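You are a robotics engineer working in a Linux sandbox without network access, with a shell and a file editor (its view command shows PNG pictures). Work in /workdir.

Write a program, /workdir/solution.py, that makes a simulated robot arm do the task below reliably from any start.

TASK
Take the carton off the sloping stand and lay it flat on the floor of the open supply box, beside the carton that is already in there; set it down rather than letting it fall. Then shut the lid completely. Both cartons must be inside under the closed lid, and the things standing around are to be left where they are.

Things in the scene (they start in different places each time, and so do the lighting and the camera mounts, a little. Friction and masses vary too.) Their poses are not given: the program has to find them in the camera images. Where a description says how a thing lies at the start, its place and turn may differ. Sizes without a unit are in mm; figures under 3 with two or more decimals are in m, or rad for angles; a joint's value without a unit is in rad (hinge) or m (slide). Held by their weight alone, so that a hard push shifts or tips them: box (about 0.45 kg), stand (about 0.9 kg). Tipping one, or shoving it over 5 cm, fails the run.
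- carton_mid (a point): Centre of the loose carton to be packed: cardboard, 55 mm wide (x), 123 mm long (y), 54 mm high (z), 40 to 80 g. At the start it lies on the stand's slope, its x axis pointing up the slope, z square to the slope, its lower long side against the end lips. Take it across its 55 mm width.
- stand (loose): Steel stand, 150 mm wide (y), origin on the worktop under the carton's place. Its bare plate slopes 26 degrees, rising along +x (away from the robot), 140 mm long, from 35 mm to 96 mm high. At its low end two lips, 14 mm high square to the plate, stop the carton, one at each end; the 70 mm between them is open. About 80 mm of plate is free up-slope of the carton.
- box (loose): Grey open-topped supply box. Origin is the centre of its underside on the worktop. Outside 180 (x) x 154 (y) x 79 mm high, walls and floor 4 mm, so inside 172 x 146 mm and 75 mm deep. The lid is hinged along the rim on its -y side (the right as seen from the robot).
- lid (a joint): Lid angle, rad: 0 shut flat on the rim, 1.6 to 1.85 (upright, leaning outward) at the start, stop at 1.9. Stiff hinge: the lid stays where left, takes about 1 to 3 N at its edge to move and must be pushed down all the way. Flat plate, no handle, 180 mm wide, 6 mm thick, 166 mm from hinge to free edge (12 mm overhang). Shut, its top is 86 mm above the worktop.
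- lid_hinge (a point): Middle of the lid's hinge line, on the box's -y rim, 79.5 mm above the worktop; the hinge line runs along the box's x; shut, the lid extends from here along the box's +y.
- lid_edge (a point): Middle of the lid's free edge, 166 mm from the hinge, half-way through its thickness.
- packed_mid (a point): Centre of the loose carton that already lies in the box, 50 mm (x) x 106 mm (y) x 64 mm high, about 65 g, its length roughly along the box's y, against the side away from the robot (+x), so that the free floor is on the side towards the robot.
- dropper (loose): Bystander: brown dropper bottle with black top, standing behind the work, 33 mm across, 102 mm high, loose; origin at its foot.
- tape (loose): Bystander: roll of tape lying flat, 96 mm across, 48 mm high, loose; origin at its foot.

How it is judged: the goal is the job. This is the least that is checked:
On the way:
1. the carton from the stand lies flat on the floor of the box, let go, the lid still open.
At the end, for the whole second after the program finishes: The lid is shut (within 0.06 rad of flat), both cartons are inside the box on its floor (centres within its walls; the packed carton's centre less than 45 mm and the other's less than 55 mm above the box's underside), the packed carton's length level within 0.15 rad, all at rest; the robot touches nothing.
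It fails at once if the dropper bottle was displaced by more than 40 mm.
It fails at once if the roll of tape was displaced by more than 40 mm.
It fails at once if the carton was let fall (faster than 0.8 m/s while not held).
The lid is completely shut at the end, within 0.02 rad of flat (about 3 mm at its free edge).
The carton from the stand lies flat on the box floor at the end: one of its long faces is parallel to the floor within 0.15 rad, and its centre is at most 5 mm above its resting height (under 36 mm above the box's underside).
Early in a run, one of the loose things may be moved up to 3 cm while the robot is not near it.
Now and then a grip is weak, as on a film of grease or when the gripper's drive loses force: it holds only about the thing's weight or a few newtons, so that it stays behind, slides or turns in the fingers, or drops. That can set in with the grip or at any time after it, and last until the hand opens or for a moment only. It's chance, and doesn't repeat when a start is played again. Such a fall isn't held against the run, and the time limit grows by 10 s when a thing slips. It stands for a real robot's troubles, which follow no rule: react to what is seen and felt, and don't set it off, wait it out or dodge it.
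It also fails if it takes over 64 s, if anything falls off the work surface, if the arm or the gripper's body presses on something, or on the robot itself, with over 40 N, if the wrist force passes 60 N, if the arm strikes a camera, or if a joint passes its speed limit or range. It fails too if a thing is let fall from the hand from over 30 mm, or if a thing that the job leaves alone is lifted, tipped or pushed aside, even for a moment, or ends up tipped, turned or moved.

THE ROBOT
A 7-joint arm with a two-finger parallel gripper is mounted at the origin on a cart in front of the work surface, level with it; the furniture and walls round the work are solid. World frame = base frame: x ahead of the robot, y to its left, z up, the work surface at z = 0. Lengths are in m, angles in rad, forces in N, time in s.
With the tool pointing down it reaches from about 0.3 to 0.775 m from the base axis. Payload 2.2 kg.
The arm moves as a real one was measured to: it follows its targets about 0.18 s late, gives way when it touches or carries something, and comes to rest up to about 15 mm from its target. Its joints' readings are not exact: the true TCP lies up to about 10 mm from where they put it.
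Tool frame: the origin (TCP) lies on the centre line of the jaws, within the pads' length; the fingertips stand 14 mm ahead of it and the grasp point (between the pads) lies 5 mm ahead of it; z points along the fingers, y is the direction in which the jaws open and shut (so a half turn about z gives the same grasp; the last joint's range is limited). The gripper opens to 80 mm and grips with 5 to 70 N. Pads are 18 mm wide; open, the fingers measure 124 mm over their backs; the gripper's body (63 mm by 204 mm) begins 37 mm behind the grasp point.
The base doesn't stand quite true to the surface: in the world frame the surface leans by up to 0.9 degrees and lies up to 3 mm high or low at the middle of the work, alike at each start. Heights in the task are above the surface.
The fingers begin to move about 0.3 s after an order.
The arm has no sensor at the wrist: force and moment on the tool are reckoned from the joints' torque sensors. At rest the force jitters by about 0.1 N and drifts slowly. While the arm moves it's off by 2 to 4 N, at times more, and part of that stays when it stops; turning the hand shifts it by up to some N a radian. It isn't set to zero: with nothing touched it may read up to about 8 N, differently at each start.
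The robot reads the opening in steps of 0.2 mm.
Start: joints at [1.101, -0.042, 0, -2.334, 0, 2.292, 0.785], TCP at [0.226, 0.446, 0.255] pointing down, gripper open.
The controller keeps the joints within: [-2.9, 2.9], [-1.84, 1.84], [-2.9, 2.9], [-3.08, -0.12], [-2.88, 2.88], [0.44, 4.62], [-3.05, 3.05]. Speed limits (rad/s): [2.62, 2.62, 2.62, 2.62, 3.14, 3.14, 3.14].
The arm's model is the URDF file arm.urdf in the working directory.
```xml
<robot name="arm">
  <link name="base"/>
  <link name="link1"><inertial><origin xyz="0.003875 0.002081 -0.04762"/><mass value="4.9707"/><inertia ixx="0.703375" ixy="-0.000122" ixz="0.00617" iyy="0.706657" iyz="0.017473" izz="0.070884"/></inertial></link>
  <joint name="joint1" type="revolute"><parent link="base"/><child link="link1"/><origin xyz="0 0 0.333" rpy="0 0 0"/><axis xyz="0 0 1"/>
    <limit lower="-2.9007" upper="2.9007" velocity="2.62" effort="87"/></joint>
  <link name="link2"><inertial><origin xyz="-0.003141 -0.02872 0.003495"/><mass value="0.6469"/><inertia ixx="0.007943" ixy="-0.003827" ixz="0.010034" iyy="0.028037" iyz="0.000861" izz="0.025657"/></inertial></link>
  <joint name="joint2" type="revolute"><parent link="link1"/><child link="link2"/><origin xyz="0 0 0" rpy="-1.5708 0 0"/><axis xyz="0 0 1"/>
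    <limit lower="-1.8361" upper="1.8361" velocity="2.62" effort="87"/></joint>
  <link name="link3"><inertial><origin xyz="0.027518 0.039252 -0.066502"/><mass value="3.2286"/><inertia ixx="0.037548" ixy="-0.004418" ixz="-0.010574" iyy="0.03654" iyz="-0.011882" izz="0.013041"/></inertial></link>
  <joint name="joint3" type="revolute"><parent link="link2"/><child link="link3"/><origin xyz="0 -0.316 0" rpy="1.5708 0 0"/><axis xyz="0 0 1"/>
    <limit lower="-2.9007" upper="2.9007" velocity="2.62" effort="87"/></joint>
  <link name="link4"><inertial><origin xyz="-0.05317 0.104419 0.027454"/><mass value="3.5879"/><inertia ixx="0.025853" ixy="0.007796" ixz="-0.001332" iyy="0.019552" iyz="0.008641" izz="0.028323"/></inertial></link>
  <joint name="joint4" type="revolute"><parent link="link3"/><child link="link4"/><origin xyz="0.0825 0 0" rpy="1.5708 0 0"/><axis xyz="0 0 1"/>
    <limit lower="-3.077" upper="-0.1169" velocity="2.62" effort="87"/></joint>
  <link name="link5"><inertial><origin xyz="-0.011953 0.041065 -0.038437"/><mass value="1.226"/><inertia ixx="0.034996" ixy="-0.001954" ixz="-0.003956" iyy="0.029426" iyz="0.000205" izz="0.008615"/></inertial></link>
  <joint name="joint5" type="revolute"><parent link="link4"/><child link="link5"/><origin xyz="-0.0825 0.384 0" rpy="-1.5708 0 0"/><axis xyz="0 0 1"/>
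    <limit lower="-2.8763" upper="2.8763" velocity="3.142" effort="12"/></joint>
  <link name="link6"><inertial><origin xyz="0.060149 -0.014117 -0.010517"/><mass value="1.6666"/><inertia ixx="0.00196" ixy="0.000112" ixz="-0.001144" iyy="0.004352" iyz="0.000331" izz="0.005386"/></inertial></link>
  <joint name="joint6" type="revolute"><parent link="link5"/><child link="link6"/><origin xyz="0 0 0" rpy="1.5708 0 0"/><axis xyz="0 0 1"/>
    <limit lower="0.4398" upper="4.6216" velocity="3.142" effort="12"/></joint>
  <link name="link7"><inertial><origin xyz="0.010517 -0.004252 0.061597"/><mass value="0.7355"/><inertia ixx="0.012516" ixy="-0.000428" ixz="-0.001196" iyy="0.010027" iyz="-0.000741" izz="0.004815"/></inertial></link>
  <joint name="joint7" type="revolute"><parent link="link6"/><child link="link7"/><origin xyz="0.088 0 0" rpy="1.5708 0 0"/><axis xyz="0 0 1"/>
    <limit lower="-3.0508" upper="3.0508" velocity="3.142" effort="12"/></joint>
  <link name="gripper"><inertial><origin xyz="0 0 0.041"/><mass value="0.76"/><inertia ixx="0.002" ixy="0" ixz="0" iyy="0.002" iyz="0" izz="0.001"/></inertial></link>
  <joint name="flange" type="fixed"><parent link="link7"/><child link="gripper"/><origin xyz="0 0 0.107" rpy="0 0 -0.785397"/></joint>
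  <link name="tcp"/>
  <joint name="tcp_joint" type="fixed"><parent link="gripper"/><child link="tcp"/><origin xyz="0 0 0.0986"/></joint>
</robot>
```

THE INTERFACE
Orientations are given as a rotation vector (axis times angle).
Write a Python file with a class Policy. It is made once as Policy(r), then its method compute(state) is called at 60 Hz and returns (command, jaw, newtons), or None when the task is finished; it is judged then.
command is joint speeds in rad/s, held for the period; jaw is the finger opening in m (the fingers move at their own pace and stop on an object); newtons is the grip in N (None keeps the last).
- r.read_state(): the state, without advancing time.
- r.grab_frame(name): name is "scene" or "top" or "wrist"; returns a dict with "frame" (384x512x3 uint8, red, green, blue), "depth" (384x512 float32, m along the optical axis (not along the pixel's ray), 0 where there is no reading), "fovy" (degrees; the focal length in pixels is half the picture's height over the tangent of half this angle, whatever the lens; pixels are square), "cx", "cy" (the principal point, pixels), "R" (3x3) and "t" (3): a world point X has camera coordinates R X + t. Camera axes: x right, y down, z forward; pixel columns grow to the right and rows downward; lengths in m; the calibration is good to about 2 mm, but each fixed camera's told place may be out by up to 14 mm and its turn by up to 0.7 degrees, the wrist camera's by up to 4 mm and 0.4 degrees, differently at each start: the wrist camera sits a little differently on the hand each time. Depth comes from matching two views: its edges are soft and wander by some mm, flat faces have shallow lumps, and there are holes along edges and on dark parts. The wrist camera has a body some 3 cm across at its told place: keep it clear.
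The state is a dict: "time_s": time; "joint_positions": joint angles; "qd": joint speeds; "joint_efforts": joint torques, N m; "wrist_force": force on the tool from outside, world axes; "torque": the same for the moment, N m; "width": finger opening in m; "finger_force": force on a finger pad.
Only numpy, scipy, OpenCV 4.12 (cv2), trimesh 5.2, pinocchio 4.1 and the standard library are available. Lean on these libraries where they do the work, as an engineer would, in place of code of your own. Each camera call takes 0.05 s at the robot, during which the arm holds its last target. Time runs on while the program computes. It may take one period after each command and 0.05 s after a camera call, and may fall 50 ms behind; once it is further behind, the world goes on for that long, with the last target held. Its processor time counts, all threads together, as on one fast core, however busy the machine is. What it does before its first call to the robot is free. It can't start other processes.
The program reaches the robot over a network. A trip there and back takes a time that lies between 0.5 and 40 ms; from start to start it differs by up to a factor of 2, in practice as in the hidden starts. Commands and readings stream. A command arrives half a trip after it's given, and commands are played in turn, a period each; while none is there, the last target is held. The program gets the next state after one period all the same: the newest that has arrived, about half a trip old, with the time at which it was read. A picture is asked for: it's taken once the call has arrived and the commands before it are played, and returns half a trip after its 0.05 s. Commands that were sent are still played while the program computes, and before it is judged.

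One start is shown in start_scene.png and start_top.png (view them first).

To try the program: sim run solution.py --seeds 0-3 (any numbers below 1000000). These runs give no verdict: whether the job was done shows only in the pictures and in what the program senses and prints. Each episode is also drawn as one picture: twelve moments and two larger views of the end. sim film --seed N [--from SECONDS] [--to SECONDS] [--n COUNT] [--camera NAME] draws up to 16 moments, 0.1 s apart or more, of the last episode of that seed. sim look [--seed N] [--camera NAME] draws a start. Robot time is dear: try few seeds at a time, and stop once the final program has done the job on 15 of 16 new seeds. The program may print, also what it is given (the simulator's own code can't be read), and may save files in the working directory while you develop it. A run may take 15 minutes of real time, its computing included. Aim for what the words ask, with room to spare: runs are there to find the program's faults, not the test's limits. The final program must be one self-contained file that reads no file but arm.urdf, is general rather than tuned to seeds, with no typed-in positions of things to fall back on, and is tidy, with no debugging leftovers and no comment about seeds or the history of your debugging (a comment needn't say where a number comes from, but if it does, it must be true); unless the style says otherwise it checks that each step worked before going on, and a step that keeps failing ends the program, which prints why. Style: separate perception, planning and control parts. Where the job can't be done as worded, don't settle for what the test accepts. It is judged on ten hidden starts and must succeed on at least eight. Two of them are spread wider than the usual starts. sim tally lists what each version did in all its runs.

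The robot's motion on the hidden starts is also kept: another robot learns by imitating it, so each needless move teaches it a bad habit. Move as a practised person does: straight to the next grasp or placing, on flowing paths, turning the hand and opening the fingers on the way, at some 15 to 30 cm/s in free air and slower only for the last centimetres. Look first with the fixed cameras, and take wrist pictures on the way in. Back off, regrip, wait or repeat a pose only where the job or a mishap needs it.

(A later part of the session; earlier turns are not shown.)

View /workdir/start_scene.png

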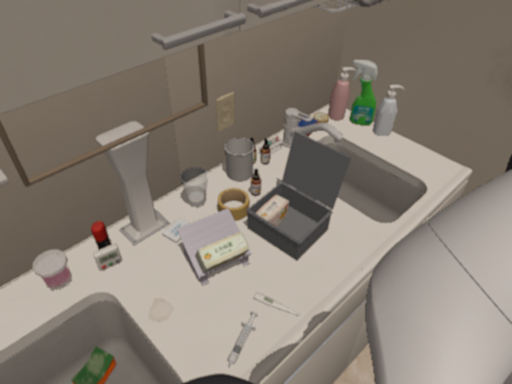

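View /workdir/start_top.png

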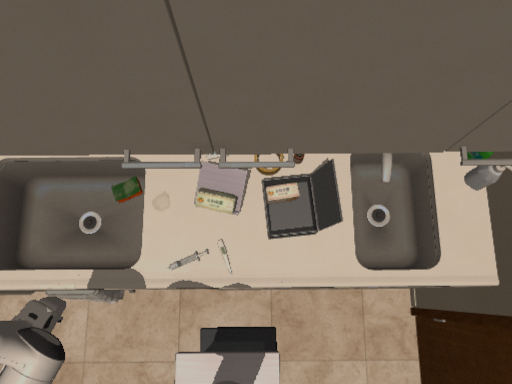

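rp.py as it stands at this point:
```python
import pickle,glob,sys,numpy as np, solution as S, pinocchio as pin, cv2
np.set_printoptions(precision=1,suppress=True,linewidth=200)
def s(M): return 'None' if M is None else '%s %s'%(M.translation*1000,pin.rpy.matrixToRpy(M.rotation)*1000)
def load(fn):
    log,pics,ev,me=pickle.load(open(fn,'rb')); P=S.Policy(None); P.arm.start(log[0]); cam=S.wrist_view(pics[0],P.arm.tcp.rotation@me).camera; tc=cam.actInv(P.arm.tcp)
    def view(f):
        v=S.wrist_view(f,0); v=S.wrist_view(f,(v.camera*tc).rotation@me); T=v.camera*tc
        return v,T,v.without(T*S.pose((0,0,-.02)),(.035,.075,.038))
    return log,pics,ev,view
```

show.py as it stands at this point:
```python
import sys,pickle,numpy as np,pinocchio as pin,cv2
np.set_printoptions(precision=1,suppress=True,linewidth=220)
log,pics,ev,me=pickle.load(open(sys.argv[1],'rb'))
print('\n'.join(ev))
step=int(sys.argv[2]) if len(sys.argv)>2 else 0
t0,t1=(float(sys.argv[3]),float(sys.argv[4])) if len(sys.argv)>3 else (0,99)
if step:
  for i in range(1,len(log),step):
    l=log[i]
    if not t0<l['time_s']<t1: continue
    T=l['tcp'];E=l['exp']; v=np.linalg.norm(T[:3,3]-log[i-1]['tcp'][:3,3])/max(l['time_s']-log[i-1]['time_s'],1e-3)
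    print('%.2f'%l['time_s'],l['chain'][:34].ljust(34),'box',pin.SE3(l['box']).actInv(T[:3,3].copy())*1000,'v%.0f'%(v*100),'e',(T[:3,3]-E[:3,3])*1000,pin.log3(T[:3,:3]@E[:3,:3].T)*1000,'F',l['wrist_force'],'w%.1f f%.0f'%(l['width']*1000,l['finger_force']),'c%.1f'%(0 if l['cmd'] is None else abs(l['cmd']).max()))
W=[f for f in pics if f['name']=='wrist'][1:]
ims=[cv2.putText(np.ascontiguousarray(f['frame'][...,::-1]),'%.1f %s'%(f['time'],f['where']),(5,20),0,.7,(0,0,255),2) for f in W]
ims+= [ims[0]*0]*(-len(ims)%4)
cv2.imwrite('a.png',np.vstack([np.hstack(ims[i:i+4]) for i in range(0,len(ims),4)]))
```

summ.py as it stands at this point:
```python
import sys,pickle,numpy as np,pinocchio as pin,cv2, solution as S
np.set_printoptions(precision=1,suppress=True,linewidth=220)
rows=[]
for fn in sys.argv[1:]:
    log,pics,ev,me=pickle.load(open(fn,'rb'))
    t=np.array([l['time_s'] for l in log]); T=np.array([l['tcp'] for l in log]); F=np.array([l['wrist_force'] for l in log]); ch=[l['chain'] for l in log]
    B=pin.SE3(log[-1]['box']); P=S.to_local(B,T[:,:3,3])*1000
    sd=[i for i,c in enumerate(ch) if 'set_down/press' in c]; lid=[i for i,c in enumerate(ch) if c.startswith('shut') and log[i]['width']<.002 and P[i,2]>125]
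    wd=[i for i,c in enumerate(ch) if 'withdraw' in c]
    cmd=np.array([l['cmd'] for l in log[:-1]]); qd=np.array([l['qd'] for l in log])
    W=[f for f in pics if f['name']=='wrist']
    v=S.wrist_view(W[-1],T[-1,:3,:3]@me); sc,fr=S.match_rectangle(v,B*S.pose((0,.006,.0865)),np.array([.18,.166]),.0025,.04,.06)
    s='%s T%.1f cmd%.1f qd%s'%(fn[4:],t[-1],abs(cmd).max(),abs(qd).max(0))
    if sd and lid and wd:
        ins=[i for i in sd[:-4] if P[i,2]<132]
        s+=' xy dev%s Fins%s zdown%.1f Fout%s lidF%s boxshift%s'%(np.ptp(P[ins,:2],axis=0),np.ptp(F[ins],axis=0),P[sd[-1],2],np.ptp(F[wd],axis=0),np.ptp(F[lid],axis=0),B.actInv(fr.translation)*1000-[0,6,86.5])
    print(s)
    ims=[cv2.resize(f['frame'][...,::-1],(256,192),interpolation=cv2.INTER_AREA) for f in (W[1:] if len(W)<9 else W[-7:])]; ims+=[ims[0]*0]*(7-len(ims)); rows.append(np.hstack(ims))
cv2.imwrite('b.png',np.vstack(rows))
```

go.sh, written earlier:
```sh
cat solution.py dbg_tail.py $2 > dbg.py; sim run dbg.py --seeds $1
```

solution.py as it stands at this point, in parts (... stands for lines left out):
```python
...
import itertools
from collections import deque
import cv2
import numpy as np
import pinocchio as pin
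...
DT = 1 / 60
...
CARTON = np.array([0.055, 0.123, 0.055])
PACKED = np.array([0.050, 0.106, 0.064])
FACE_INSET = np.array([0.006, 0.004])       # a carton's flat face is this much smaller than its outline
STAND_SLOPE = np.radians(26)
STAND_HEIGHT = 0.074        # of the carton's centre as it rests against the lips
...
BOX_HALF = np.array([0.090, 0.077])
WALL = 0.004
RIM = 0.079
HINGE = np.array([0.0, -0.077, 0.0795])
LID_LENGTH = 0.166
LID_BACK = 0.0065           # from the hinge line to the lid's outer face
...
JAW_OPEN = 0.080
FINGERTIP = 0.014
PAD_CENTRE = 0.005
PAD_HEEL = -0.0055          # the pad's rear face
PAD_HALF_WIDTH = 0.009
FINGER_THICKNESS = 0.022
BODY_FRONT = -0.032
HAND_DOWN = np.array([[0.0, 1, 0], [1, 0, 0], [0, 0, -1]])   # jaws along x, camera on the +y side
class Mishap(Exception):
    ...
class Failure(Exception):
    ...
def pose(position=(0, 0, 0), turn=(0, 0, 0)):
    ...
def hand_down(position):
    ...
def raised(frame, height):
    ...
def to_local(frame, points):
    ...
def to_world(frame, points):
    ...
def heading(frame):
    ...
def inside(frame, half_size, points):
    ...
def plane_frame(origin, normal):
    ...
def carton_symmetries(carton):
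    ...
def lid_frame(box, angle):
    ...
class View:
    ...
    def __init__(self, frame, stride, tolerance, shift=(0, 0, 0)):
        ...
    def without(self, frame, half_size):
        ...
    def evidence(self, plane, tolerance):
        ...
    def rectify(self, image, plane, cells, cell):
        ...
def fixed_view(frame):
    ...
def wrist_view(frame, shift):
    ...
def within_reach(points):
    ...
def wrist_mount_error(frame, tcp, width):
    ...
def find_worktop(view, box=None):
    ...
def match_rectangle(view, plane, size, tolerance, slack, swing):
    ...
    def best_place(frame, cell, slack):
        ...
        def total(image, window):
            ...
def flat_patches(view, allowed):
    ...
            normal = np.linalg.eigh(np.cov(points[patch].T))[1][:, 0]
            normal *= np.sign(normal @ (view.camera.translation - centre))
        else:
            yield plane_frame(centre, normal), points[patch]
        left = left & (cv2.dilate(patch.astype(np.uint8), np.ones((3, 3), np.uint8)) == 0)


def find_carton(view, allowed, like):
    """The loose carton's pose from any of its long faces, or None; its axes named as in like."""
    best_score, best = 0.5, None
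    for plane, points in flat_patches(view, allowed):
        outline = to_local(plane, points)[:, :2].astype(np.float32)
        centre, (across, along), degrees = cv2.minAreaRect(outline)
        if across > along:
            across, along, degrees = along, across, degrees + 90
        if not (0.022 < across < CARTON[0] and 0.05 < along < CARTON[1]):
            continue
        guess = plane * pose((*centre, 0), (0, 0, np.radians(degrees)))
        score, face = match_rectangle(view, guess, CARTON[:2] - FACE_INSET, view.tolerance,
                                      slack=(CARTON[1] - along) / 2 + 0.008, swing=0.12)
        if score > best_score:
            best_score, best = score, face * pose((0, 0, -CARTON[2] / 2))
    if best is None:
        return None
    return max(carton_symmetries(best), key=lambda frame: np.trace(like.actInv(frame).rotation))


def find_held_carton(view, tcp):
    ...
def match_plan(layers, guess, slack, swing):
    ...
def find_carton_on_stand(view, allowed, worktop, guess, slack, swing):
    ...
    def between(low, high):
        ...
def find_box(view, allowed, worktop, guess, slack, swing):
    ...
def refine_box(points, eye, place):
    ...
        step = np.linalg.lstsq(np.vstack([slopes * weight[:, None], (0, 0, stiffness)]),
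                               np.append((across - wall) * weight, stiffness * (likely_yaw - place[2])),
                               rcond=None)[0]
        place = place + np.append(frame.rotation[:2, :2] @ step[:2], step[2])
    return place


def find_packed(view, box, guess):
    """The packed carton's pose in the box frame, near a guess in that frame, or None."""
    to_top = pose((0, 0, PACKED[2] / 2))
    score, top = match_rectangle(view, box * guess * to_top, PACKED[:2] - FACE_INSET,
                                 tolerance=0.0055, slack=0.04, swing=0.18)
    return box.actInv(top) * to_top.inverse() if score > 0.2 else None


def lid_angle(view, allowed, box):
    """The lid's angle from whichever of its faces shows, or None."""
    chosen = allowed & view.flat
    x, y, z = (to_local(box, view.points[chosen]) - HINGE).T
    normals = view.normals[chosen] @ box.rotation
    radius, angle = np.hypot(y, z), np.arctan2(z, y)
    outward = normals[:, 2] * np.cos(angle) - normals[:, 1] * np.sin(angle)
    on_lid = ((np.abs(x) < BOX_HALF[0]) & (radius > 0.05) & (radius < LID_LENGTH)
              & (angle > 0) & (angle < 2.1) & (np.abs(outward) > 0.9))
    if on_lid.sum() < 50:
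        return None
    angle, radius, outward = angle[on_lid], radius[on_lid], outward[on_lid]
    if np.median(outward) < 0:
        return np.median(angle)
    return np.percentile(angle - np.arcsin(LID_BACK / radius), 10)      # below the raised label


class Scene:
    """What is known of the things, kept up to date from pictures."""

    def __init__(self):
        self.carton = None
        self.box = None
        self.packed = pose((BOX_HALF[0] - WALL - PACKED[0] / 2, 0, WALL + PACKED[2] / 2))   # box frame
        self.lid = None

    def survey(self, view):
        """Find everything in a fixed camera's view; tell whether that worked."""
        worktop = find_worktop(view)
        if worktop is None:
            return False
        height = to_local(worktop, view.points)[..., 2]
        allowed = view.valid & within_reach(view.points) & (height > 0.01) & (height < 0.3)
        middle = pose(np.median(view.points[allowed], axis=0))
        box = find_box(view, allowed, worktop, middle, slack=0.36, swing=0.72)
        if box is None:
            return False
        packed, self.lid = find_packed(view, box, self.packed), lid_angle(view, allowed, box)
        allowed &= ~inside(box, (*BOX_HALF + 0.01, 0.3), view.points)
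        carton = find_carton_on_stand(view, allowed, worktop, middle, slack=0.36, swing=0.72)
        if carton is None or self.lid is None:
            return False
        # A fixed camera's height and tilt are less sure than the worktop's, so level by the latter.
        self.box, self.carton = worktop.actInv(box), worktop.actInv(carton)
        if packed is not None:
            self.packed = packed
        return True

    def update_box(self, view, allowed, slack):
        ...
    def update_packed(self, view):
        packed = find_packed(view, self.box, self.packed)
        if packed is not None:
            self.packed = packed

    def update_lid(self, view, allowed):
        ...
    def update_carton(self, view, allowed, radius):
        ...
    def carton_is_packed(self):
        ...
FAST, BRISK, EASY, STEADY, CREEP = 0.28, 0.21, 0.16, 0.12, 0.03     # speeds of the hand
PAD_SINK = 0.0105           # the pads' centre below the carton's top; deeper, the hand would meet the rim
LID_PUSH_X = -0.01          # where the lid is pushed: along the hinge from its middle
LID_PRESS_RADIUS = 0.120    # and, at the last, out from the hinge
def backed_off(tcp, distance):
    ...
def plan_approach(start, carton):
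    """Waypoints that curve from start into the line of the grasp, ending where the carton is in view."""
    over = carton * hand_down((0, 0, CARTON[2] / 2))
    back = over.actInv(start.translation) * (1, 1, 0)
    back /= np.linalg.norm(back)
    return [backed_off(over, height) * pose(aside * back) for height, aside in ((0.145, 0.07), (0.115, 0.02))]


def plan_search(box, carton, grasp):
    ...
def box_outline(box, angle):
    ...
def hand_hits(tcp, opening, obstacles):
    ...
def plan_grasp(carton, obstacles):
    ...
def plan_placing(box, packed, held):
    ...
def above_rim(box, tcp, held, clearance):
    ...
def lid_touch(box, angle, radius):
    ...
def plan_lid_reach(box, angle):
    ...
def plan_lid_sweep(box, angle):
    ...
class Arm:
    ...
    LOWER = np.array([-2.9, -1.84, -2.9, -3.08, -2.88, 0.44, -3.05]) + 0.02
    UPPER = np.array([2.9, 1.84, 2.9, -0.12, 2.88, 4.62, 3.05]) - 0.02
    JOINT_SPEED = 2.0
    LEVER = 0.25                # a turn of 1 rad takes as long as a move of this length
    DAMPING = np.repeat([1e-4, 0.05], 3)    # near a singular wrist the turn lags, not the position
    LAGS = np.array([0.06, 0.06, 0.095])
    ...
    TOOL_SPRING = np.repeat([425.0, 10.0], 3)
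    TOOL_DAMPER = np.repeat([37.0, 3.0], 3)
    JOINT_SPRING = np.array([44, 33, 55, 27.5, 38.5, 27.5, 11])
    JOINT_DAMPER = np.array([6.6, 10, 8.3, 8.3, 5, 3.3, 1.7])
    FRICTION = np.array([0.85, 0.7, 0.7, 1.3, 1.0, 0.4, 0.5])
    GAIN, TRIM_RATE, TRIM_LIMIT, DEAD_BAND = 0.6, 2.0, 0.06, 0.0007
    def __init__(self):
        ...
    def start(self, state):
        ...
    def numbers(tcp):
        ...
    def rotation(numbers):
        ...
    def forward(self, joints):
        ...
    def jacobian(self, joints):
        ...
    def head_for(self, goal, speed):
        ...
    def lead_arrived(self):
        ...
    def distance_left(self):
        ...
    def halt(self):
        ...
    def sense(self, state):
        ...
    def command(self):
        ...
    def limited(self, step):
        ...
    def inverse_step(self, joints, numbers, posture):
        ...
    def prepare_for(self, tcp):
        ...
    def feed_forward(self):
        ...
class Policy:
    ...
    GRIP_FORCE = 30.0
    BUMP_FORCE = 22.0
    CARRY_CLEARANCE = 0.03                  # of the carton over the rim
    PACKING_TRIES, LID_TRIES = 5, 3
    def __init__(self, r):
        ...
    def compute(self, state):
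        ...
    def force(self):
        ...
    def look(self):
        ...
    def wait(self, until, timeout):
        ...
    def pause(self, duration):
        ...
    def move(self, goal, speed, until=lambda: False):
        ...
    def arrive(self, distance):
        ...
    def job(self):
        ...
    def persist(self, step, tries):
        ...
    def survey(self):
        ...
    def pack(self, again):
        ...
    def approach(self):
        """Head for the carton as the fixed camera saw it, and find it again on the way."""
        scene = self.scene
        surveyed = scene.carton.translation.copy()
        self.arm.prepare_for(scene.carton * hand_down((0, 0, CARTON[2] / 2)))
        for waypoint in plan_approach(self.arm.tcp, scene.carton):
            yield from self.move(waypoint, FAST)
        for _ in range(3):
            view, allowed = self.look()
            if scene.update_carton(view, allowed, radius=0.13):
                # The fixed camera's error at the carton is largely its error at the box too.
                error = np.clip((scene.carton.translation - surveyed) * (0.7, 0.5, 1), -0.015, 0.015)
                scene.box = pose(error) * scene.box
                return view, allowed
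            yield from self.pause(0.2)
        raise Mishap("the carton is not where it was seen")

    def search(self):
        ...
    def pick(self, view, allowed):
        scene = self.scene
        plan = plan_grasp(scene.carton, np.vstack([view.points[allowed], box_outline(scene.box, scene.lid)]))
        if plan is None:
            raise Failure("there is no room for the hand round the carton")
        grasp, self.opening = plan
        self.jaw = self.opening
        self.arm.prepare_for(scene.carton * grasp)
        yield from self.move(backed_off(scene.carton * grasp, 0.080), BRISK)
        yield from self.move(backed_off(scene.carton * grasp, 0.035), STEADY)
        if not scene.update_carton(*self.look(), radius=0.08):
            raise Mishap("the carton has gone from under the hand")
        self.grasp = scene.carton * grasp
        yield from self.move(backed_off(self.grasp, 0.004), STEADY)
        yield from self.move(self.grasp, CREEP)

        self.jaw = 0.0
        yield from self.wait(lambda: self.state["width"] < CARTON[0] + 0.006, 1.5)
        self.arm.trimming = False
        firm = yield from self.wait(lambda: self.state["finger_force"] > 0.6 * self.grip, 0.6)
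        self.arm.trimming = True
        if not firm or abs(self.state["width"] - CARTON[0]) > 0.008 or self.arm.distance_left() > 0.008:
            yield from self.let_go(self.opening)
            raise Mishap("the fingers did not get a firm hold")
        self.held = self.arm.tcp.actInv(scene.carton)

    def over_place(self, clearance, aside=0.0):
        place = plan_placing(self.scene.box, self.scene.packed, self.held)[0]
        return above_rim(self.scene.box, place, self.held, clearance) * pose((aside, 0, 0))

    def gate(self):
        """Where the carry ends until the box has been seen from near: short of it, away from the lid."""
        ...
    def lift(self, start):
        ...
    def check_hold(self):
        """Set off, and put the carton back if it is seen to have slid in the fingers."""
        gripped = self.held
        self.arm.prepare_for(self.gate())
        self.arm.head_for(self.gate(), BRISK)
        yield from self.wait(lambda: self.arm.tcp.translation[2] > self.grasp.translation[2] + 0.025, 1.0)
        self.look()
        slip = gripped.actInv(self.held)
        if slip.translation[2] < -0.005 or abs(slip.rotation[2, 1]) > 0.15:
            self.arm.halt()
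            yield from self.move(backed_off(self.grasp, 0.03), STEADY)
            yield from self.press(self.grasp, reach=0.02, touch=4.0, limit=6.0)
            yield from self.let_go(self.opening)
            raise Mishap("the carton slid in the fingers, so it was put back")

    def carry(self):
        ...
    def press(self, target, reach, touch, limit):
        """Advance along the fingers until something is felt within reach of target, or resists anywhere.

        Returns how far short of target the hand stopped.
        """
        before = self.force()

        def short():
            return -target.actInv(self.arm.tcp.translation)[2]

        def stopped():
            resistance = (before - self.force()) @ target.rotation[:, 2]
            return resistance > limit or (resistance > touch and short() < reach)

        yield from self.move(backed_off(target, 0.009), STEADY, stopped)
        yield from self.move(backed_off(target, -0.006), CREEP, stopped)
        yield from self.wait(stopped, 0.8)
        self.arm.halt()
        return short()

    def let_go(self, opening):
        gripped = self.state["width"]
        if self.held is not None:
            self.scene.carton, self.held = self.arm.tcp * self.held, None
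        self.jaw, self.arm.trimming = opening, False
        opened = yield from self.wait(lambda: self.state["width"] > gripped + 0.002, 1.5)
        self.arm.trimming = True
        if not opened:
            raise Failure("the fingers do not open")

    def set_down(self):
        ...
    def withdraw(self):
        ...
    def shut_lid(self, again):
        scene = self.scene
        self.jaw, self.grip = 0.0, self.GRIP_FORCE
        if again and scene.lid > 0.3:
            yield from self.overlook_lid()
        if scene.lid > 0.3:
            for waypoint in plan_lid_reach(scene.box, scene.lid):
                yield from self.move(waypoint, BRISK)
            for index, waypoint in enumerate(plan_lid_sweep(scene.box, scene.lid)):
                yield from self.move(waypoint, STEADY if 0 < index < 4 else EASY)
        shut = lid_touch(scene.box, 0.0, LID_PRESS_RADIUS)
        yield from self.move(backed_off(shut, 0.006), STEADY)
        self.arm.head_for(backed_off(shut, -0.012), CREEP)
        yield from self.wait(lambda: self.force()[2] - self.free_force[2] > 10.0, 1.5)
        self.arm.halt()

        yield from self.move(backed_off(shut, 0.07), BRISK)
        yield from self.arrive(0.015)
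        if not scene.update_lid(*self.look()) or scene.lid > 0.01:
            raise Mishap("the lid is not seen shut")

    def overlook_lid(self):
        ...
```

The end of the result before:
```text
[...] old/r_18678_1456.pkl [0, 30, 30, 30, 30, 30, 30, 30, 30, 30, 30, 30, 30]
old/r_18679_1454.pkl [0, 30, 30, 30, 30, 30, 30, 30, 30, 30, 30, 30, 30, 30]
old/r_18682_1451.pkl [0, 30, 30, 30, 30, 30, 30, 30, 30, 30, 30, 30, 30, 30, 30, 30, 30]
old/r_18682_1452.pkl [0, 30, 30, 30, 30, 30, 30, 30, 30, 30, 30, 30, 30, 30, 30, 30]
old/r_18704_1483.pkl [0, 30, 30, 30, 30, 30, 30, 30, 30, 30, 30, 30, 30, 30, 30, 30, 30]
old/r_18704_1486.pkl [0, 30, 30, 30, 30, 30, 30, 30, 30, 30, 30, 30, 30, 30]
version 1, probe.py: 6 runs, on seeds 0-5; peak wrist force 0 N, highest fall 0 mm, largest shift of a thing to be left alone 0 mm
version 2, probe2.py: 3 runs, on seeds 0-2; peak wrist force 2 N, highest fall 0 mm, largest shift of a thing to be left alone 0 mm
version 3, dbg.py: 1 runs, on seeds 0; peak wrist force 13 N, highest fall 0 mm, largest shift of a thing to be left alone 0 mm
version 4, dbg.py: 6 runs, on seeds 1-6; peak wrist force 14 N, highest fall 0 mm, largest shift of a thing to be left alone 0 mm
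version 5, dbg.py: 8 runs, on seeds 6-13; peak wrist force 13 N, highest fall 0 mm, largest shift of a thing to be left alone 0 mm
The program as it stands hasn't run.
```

```bash
cd /workdir; python - <<'E'
s=open('solution.py').read()
def rep(a,b,n=1):
    global s
    assert s.count(a)>=1,a
    s=s.replace(a,b)
def between(a,b,new):
    global s
    i=s.index(a); j=s.index(b,i) if b else len(s); s=s[:i]+new+s[j:]
rep('''def find_carton(view, allowed, like):''','''def lies_on(upper, lower):
    """Whether one flat patch is the top of a carton that lies on another."""
    relative = lower.actInv(upper)
    return (relative.rotation[2, 2] > 0.98 and abs(relative.translation[2] - CARTON[2]) < 0.01
            and np.hypot(*relative.translation[:2]) < 0.13)


def find_carton(view, allowed, like):''')
rep('''    best_score, best = 0.5, None
    for plane, points in flat_patches(view, allowed):
''','''    best_score, best = 0.45, None
    patches = list(flat_patches(view, allowed))
    for plane, points in patches:
        if any(lies_on(other, plane) for other, _ in patches):
            continue
''')
between('def find_packed','def lid_angle','''def find_packed(view, box):
    """The packed carton's pose in the box frame, or None."""
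    to_top = pose((0, 0, PACKED[2] / 2))
    score, top = match_rectangle(view, box * PACKED_AGAINST_WALL * pose((-0.015, 0, 0)) * to_top,
                                 PACKED[:2] - FACE_INSET, tolerance=0.0055, slack=0.03, swing=0.18)
    packed = box.actInv(top) * to_top.inverse()
    within_walls = (np.abs(packed.translation[:2]) < BOX_HALF - PACKED[:2] / 2).all()
    return packed if score > 0.2 and within_walls else None


''')
s=s.replace("box * PACKED_AGAINST_WALL * pose((-0.015, 0, 0)) * to_top","box * packed_by_wall() * to_top")
rep('def find_packed(view, box):','''def packed_by_wall():
    """The packed carton as the task describes it, by the far wall, in the box frame."""
    return pose((BOX_HALF[0] - WALL - PACKED[0] / 2 - 0.012, 0, WALL + PACKED[2] / 2))


def find_packed(view, box):''')
between("        self.packed = pose((BOX","        self.lid = None","        self.packed = packed_by_wall()      # in the box frame\n")
rep("find_packed(view, box, self.packed)","find_packed(view, box)");rep("find_packed(view, self.box, self.packed)","find_packed(view, self.box)")
between("    if on_lid.sum() < 50:","class Scene",'''    inner = on_lid & (outward < 0)
    outer = on_lid & (outward > 0) & (radius > 0.138)       # beyond the raised label
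    if max(inner.sum(), outer.sum()) < 40:
        return None
    if inner.sum() > outer.sum():
        return np.median(angle[inner])
    return np.median(angle[outer] - np.arcsin(LID_BACK / radius[outer]))


''')
rep("scene.lid > 0.01:","scene.lid > 0.012:")
rep("((0.145, 0.07), (0.115, 0.02))]","((0.145, 0.07), (0.125, 0.025), (0.100, 0.0))]")
rep('''        for waypoint in plan_approach(self.arm.tcp, scene.carton):
            yield from self.move(waypoint, FAST)''','''        for waypoint, speed in zip(plan_approach(self.arm.tcp, scene.carton), (FAST, FAST, BRISK)):
            yield from self.move(waypoint, speed)''')
rep("backed_off(scene.carton * grasp, 0.080), BRISK","backed_off(scene.carton * grasp, 0.075), BRISK")
rep('raise Failure("there is no room','raise Mishap("there is no room')
between("        self.jaw = 0.0\n        yield from self.wait(lambda: self.state[\"width\"] < CARTON","    def over_place",'''        firm = yield from self.close_fingers()
        if not firm:
            yield from self.let_go(self.opening, wide=True)
            firm = yield from self.close_fingers()
        if not firm or self.arm.distance_left() > 0.008:
            yield from self.let_go(self.opening)
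            raise Mishap("the fingers did not get a firm hold")
        self.held = self.arm.tcp.actInv(scene.carton)

    def close_fingers(self):
        """Tell whether they have the carton's width between them, with their full force."""
        self.jaw, self.grip = 0.0, self.GRIP_FORCE
        yield from self.wait(lambda: self.state["width"] < CARTON[0] + 0.006, 1.5)
        self.arm.trimming = False
        firm = yield from self.wait(self.grip_is_firm, 0.3)
        self.arm.trimming = True
        return firm and abs(self.state["width"] - CARTON[0]) < 0.008

    def grip_is_firm(self):
        return self.state["finger_force"] > 0.8 * self.grip

''')
rep("if slip.translation[2] < -0.005 or abs","if -slip.translation[2] > (0.005 if self.grip_is_firm() else 0.002) or abs")
rep("            return resistance > limit or (resistance > touch and short() < reach)","            return resistance > limit or (resistance > touch and short() < reach) or short() < -0.002")
rep('''"""Advance along the fingers until something is felt within reach of target, or resists anywhere.

        Returns how far short of target the hand stopped.''','''"""Advance along the fingers to just past target, and return how far short of it the hand stopped.

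        A force of touch stops the hand within reach of target, a force of limit anywhere.''')
rep("def let_go(self, opening):","def let_go(self, opening, wide=False):")
rep('''        opened = yield from self.wait(lambda: self.state["width"] > gripped + 0.002, 1.5)''','''        enough = opening - 0.005 if wide else gripped + 0.002
        opened = yield from self.wait(lambda: self.state["width"] > enough, 1.5)''')
open('solution.py','w').write(s)
E
python - <<'E'
from rp import *
for fn in sorted(glob.glob('d/r_*')+glob.glob('old/r_*')):
    log,pics,ev,view=load(fn); sc=S.Scene(); sc.survey(S.fixed_view(pics[1])); o=[fn,s(sc.packed)]
    for f in pics[2:]:
        v,T,al=view(f)
        if f['where']=='approach': o+=[sc.update_carton(v,al,.13),sc.carton.translation*1000]; sc.box=pin.SE3(log[-1]['box'])
        if f['where']=='carry': p=S.find_packed(v,sc.box); o+=[p and p.translation[:2]*1000]
        if f['where']=='shut_lid': sc.update_lid(v,al); o+=['%.4f'%sc.lid]
    print(*o)
E
cat > inj.py <<'E'

_Q=Policy
class Policy(_Q):
    """Test only: lets the carton slip by parting the jaws for a moment."""
    def compute(s,st):
        out=_Q.compute(s,st)
        if out is None: return out
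        if not hasattr(s,'k'):
            s.k=None; rng=np.random.default_rng(int(abs(s.mount_error[0])*1e7)); s.frac=rng.uniform(*RANGE); print('inject at',s.frac)
        if s.k is None and s.held is not None:
            a=s.grasp.translation[1]; b=s.scene.box.translation[1]
            if (a-s.arm.lead[1])/(a-b)>s.frac or s.frac<0: s.k=0
        if s.k is not None and s.k<12:
            s.k+=1; return out[0],.059,out[2]
        return out
E
mv d/r_* old/; (cat inj.py; echo "RANGE=(.2,.6)") > inj2.py; bash go.sh 10 inj2.py
```

```text
d/r_19023_1705.pkl [49.  0. 36.] [ 0. -0.  0.] True [592.9  89.6  81.2] None [ 52.1 -18.3] -0.0021
d/r_19026_1711.pkl [46.  -2.5 36. ] [ 0.   0.  -6.8] True [616.4 144.4  82. ] [50.  -6.5] [ 48.6 -10. ] -0.0045
d/r_19029_1710.pkl [46.8 -8.5 36. ] [ 0. -0. 48.] True [584.2 180.4  84.3] None [ 47.7 -11.6] -0.0059
d/r_19031_1744.pkl [48.7  4.5 36. ] [ 0.  -0.  54.7] True [556.4  -7.9  80.8]
d/r_19033_1709.pkl [42.  -5.5 36. ] [ 0.   0.  -6.1] True [637.4 157.7  82.8] None [ 47.1 -10.1] -0.0040
d/r_19050_1752.pkl [48.4  9.9 36. ] [ 0.  -0.  27.5] True [574.4 148.   82.1] [49.9  6.9] [50.  6.] -0.0072
d/r_19051_1763.pkl [ 53.  -17.9  36. ] [-0.  -0.  32.3] True [640.2 200.7  82.8] None [ 52.  -15.8] -0.0027
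d/r_19053_1755.pkl [49.  0. 36.] [ 0. -0.  0.] True [661.4  90.8  81.9] None [ 50. -15.] -0.0021
old/r_18473_1336.pkl [41.9 10.6 36. ] [-0. -0. 56.] True [653.5 121.7  81.8] [50.5 12.8] [45. 14.] -0.0017
old/r_18678_1456.pkl [49.  0. 36.] [-0.  -0.  24.8] True [629.9  30.5  82.3] None [49.5 -2. ] -0.0031
old/r_18679_1454.pkl [48.  -5.5 36. ] [ 0.   0.  -1.4] True [598.3  36.   83.5] None [50.  -6.5] -0.0025
old/r_18682_1451.pkl [43.  -0.7 36. ] [ 0.  -0.  95.6] True [633.5 152.9  82.5] None [46.5 -2.5] -0.0041
old/r_18682_1452.pkl [49.  0. 36.] [ 0.   0.  76.8] True [565.5 101.2  81.9] None [49.1 -2.5] -0.0022
old/r_18704_1483.pkl [48.2 -3.6 36. ] [-0.   0.  78.5] True [627.9 133.3  82. ] None [48.1 -2. ] -0.0050
old/r_18704_1486.pkl [49.  0. 36.] [ 0. -0.  0.] True [592.8  89.3  81.1] None [ 52.1 -17.8] -0.0018
seed 10: ran (20.52 s)
  peaks (forces smoothed over 0.04 s; joint_speed as a share of its limit): {'wrist_N': 12.66, 'joint_speed': 0.4}
  printed:
    inject at 0.4078714826203179
    5.6 s: the carton slipped out of the fingers
    d/r_19217_1940.pkl mount [ 2.   2.3 -2.2] lid -0.0023852230744760214
seed 10 drawn, picture: /workdir/pics/film_25_10.png
1 run
```

```bash
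cd /workdir; python show.py d/r_19217_1940.pkl | cut -c1-240; sim tally | tail -2
```

View /workdir/a.png

```text
0.00 survey cpu137 tcp[226.5 446.1 255.5] C[549.5 -11.4  74. ][   0.  -453.8 -420. ] B[ 482.1 -235.2   -0. ][ -0.   -0.  165.5] P[48.7  4.5 36. ][ 0.  -0.  54.7] lid1.820 HNone
2.04 approach cpu40 tcp[459.3  76.4 202.8] C[556.1  -8.2  81. ][  21.3 -496.3 -430.4] B[ 486.7 -233.6    7. ][ -0.   -0.  165.5] P[48.7  4.5 36. ][ 0.  -0.  54.7] lid1.820 HNone
2.59 pick cpu21 tcp[513.3  10.2 167.5] C[555.4  -9.6  81.7][  16.4 -495.  -423.2] B[ 486.7 -233.6    7. ][ -0.   -0.  165.5] P[48.7  4.5 36. ][ 0.  -0.  54.7] lid1.820 HNone
4.22 check_hold cpu15 tcp[538.7  -2.9 126.6] C[555.4  -9.6  81.7][  16.4 -495.  -423.2] B[ 486.7 -233.6    7. ][ -0.   -0.  165.5] P[48.7  4.5 36. ][ 0.  -0.  54.7] lid1.820 H[-1.2  0.  25.4][3136.5   -0.  1570.8]
6.93 search cpu45 tcp[ 476.6 -147.   206.6] C[ 416.3 -112.9   33.9][ -16.1  -18.6 -323.9] B[ 490.8 -248.3    9.9][-18.2  -4.  165.2] P[48.9  2.5 36. ][ 0.   0.  41.6] lid1.820 HNone
8.03 pick cpu22 tcp[422.2 -99.7 132.3] C[ 416.2 -107.3   35. ][ -16.7  -16.5 -329.3] B[ 490.8 -248.3    9.9][-18.2  -4.  165.2] P[48.9  2.5 36. ][ 0.   0.  41.6] lid1.820 HNone
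9.73 check_hold cpu14 tcp[421.5 -91.4  99.7] C[ 416.2 -107.3   35. ][ -16.7  -16.5 -329.3] B[ 490.8 -248.3    9.9][-18.2  -4.  165.2] P[48.9  2.5 36. ][ 0.   0.  41.6] lid1.820 H[-18.    0.   23.2][3112.2   -0.  1570.8]
11.19 carry cpu31 tcp[ 442.2 -164.5  169. ] C[ 416.2 -107.3   35. ][ -16.7  -16.5 -329.3] B[ 490.1 -247.4   10.3][-19.1  -2.8 166.3] P[49.  4. 36.][ 0.  -0.  24.7] lid1.820 H[-18.    0.   23.2][3111.8   -0.  1570.8]
11.78 carry cpu30 tcp[ 452.6 -209.9  166.5] C[ 416.2 -107.3   35. ][ -16.7  -16.5 -329.3] B[ 489.6 -248.3    9.7][-21.8  -0.7 170.1] P[48.8  3.5 36. ][ 0.  -0.  34.6] lid1.820 H[-17.9   0.   23.2][3111.5   -0.  1570.8]
14.41 withdraw cpu28 tcp[ 455.2 -233.8  148.5] C[ 459.4 -253.2   39.9][-22.8  -8.6 164.5] B[ 489.6 -248.6    9.2][-21.5  -1.2 171.9] P[48.8  3.5 36. ][ 0.  -0.  34.6] lid1.820 HNone
19.15 shut_lid cpu12 tcp[ 472.3 -216.7  165.3] C[ 459.4 -253.2   39.9][-22.8  -8.6 164.5] B[ 489.6 -248.6    9.2][-21.5  -1.2 171.9] P[48.8  3.5 36. ][ 0.  -0.  34.6] lid-0.002 HNone
version 6, dbg.py: 1 runs, on seeds 10; peak wrist force 13 N, highest fall 17 mm, largest shift of a thing to be left alone 0 mm
The program as it stands hasn't run.
```

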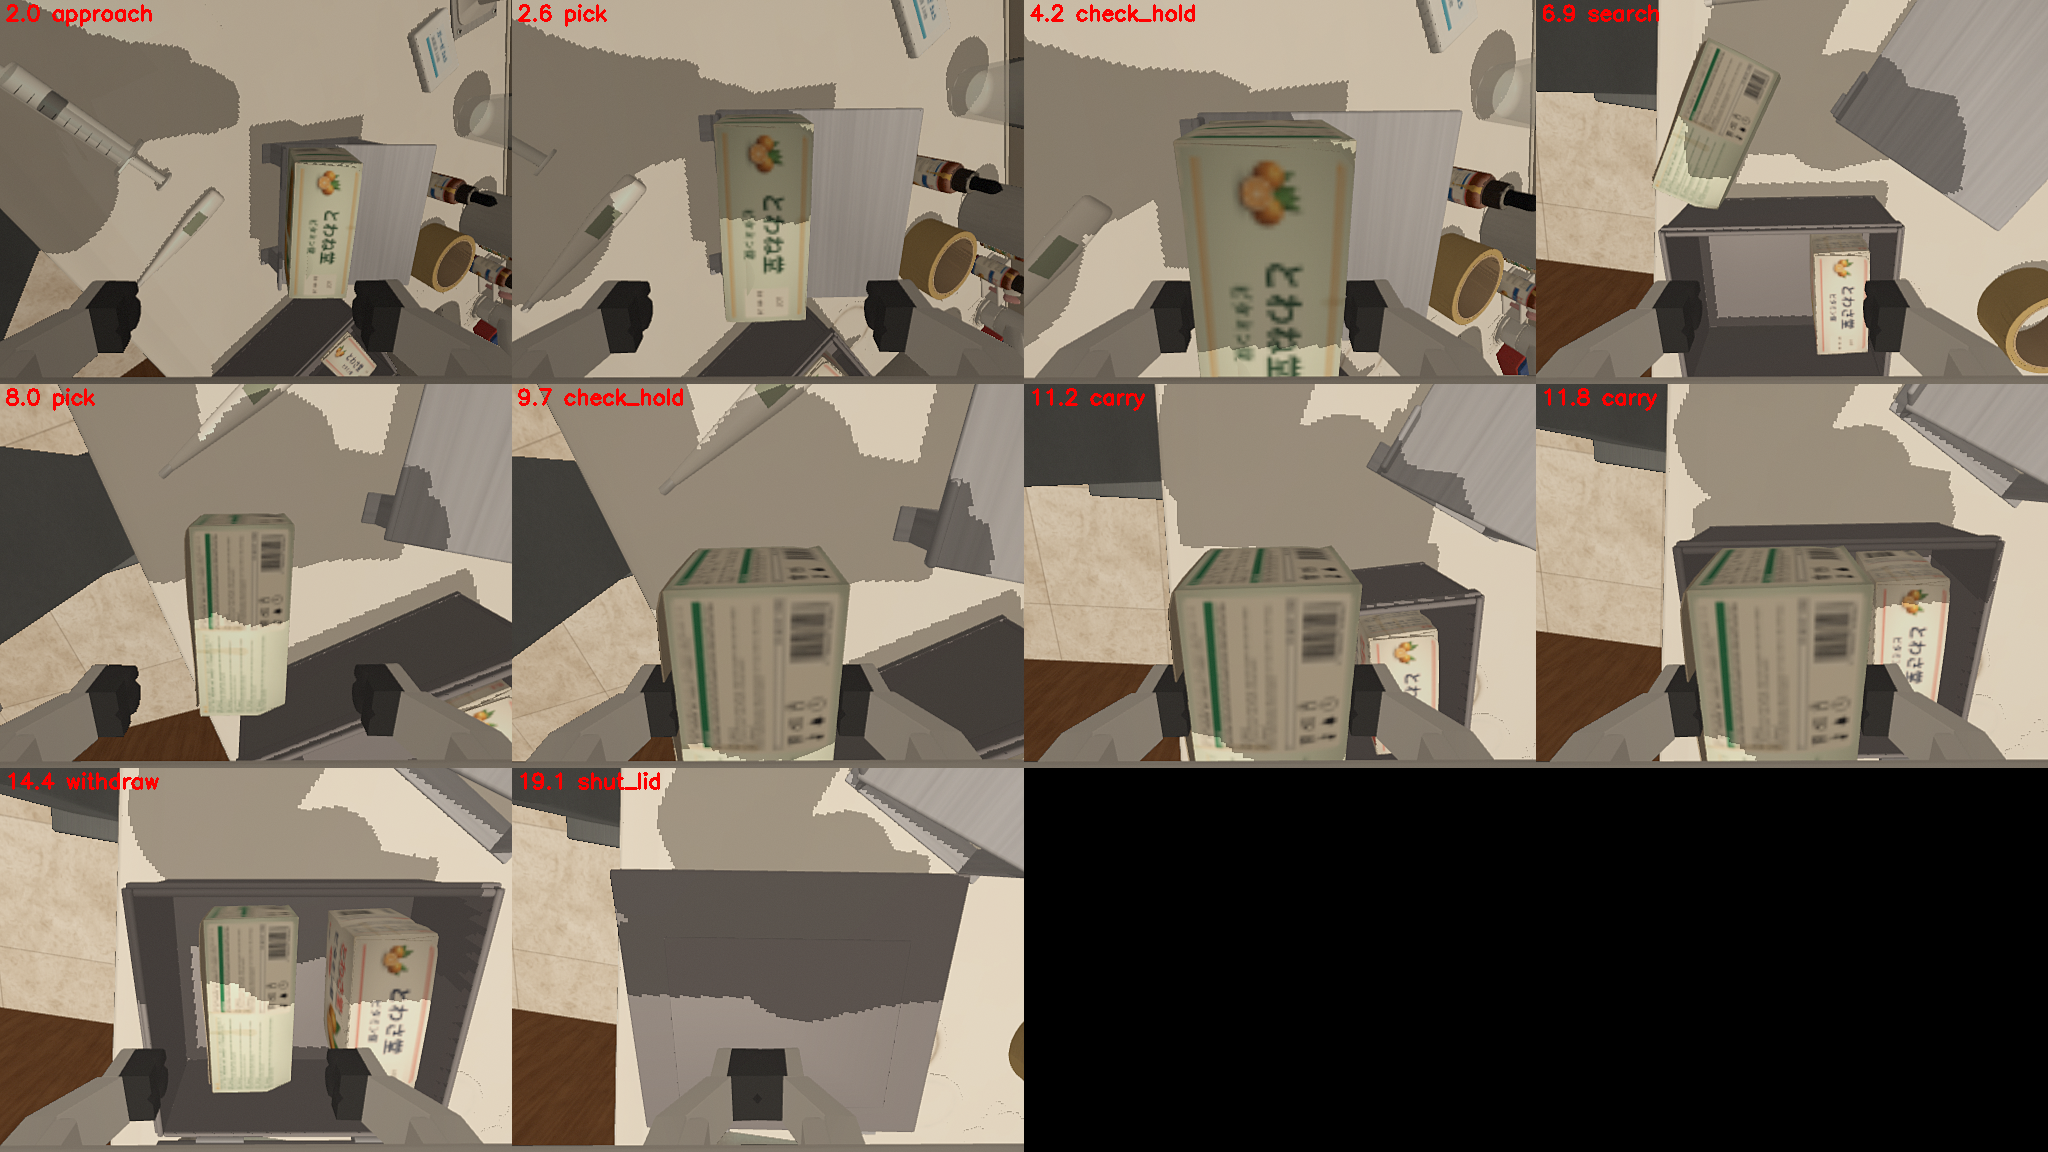

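```bash
cd /workdir; mv d/r_* old/; (cat inj.py; echo "RANGE=(-.2,.95)") > inj2.py; bash go.sh 14-21 inj2.py | grep -v drawn; python summ.py d/r_*
```

View /workdir/b.png

```text
seed 14: ran (21.29 s, 0.26 s of it while the program computed)
  peaks (forces smoothed over 0.04 s; joint_speed as a share of its limit): {'wrist_N': 12.53, 'joint_speed': 0.36}
  printed:
    inject at 0.8381087670128224
    6.1 s: the carton slipped out of the fingers
    d/r_19276_2014.pkl mount [ 1.2 -0.8  0.4] lid -0.0030695634257918193
seed 15: ran (20.52 s, 0.22 s of it while the program computed)
  peaks (forces smoothed over 0.04 s; joint_speed as a share of its limit): {'wrist_N': 9.72, 'joint_speed': 0.36}
  printed:
    inject at 0.4736207613979038
    6.3 s: the carton slipped out of the fingers
    d/r_19281_2012.pkl mount [-1.8  3.5  2.5] lid -0.007115177044956025
seed 16: ran (19.87 s, 0.24 s of it while the program computed)
  peaks (forces smoothed over 0.04 s; joint_speed as a share of its limit): {'wrist_N': 12.46, 'joint_speed': 0.39}
  printed:
    inject at 0.21180425027241073
    5.3 s: the carton slipped out of the fingers
    d/r_19275_2011.pkl mount [1.2 0.9 2.1] lid -0.005243289422942644
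seed 17: ran (27.11 s, 0.17 s of it while the program computed)
  peaks (forces smoothed over 0.04 s; joint_speed as a share of its limit): {'wrist_N': 9.36, 'joint_speed': 0.36}
  printed:
    inject at 0.3003942827375839
    4.5 s: the carton slipped out of the fingers
    9.1 s: the carton slipped out of the fingers
    d/r_19289_2013.pkl mount [-2.7  1.1  1.7] lid -0.0007940404078650709
seed 18: ran (20.08 s, 0.19 s of it while the program computed)
  peaks (forces smoothed over 0.04 s; joint_speed as a share of its limit): {'wrist_N': 9.62, 'joint_speed': 0.3}
  printed:
    inject at 0.8834546198803199
    6.3 s: the carton slipped out of the fingers
    d/r_19318_2052.pkl mount [ 1.7 -0.5  2.5] lid -0.003971818436309699
seed 19: ran (18.74 s)
  peaks (forces smoothed over 0.04 s; joint_speed as a share of its limit): {'wrist_N': 12.69, 'joint_speed': 0.33}
  printed:
    inject at -0.032286126008685884
    4.1 s: the carton slipped out of the fingers
    d/r_19314_2055.pkl mount [ 0.5  2.1 -0.1] lid -0.00445706561226214
seed 20: ran (18.14 s)
  peaks (forces smoothed over 0.04 s; joint_speed as a share of its limit): {'wrist_N': 8.58, 'joint_speed': 0.59}
  printed:
    inject at -0.07735384322413777
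    4.0 s: the carton slipped out of the fingers
    d/r_19317_2069.pkl mount [-0.9 -0.1  1.2] lid -0.0035028681483020366
seed 21: ran (10.27 s, 0.17 s of it while the program computed)
  peaks (forces smoothed over 0.04 s; joint_speed as a share of its limit): {'wrist_N': 1.65, 'joint_speed': 0.36}
  printed:
    inject at 0.7240260051150531
    5.8 s: the carton slipped out of the fingers
    Giving up: the carton is not to be seen lying on a long face
    d/r_19313_2079.pkl mount [-1.6  0.3  0.3] lid 1.7748862264806555
8 run
19275_2011.pkl T18.3 cmd2.0 qd[0.7 0.6 0.5 0.7 0.7 1.2 0.9] xy dev[2.6 0.9] Fins[5.2 3.6 8.3] zdown54.1 Fout[3.  1.8 3.3] lidF[3.8 5.3 6.3] boxshift[ 1.  -0.6  0. ]
19276_2014.pkl T19.7 cmd2.0 qd[0.6 0.5 0.4 0.7 1.1 0.6 1.1] xy dev[1.6 3.7] Fins[1.5 3.  3.8] zdown59.5 Fout[2.2 1.5 3.1] lidF[2.7 5.8 6.8] boxshift[ 1.3 -0.4  0. ]
19281_2012.pkl T19.0 cmd2.0 qd[0.9 0.6 0.8 0.6 0.6 1.1 1.1] xy dev[0.9 2.4] Fins[1.2 1.9 2.9] zdown57.3 Fout[2.1 1.8 3.3] lidF[2.4 5.3 4.1] boxshift[ 0.5 -1.   0. ]
19289_2013.pkl T25.6 cmd2.0 qd[0.7 0.7 0.6 0.6 0.8 1.1 1. ] xy dev[1.3 1.5] Fins[1.6 1.5 2.8] zdown54.1 Fout[2.7 1.9 3. ] lidF[2.4 4.6 6. ] boxshift[0. 0. 0.]
19313_2079.pkl T8.9 cmd2.0 qd[1.  0.8 0.9 0.5 0.9 0.7 0.8]
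19314_2055.pkl T17.4 cmd2.0 qd[0.7 0.6 0.9 0.6 0.6 0.6 0.8] xy dev[1.  2.1] Fins[2.6 2.4 1.7] zdown57.2 Fout[1.7 1.8 4.7] lidF[3.4 4.9 6.2] boxshift[ 1.1 -0.5 -0. ]
19317_2069.pkl T16.8 cmd2.0 qd[1.  0.8 0.8 0.7 1.9 0.7 1.5] xy dev[1.  2.6] Fins[2.4 2.  1.8] zdown58.7 Fout[1.6 2.  3.9] lidF[3.6 5.1 5.3] boxshift[ 0.5 -1.   0. ]
19318_2052.pkl T18.7 cmd2.0 qd[0.8 0.7 0.7 0.5 0.7 0.9 0.9] xy dev[2.6 2.4] Fins[2.  1.6 5.2] zdown55.2 Fout[2.4 1.5 3.8] lidF[2.8 4.8 5.7] boxshift[ 0.5 -0.5  0. ]
```

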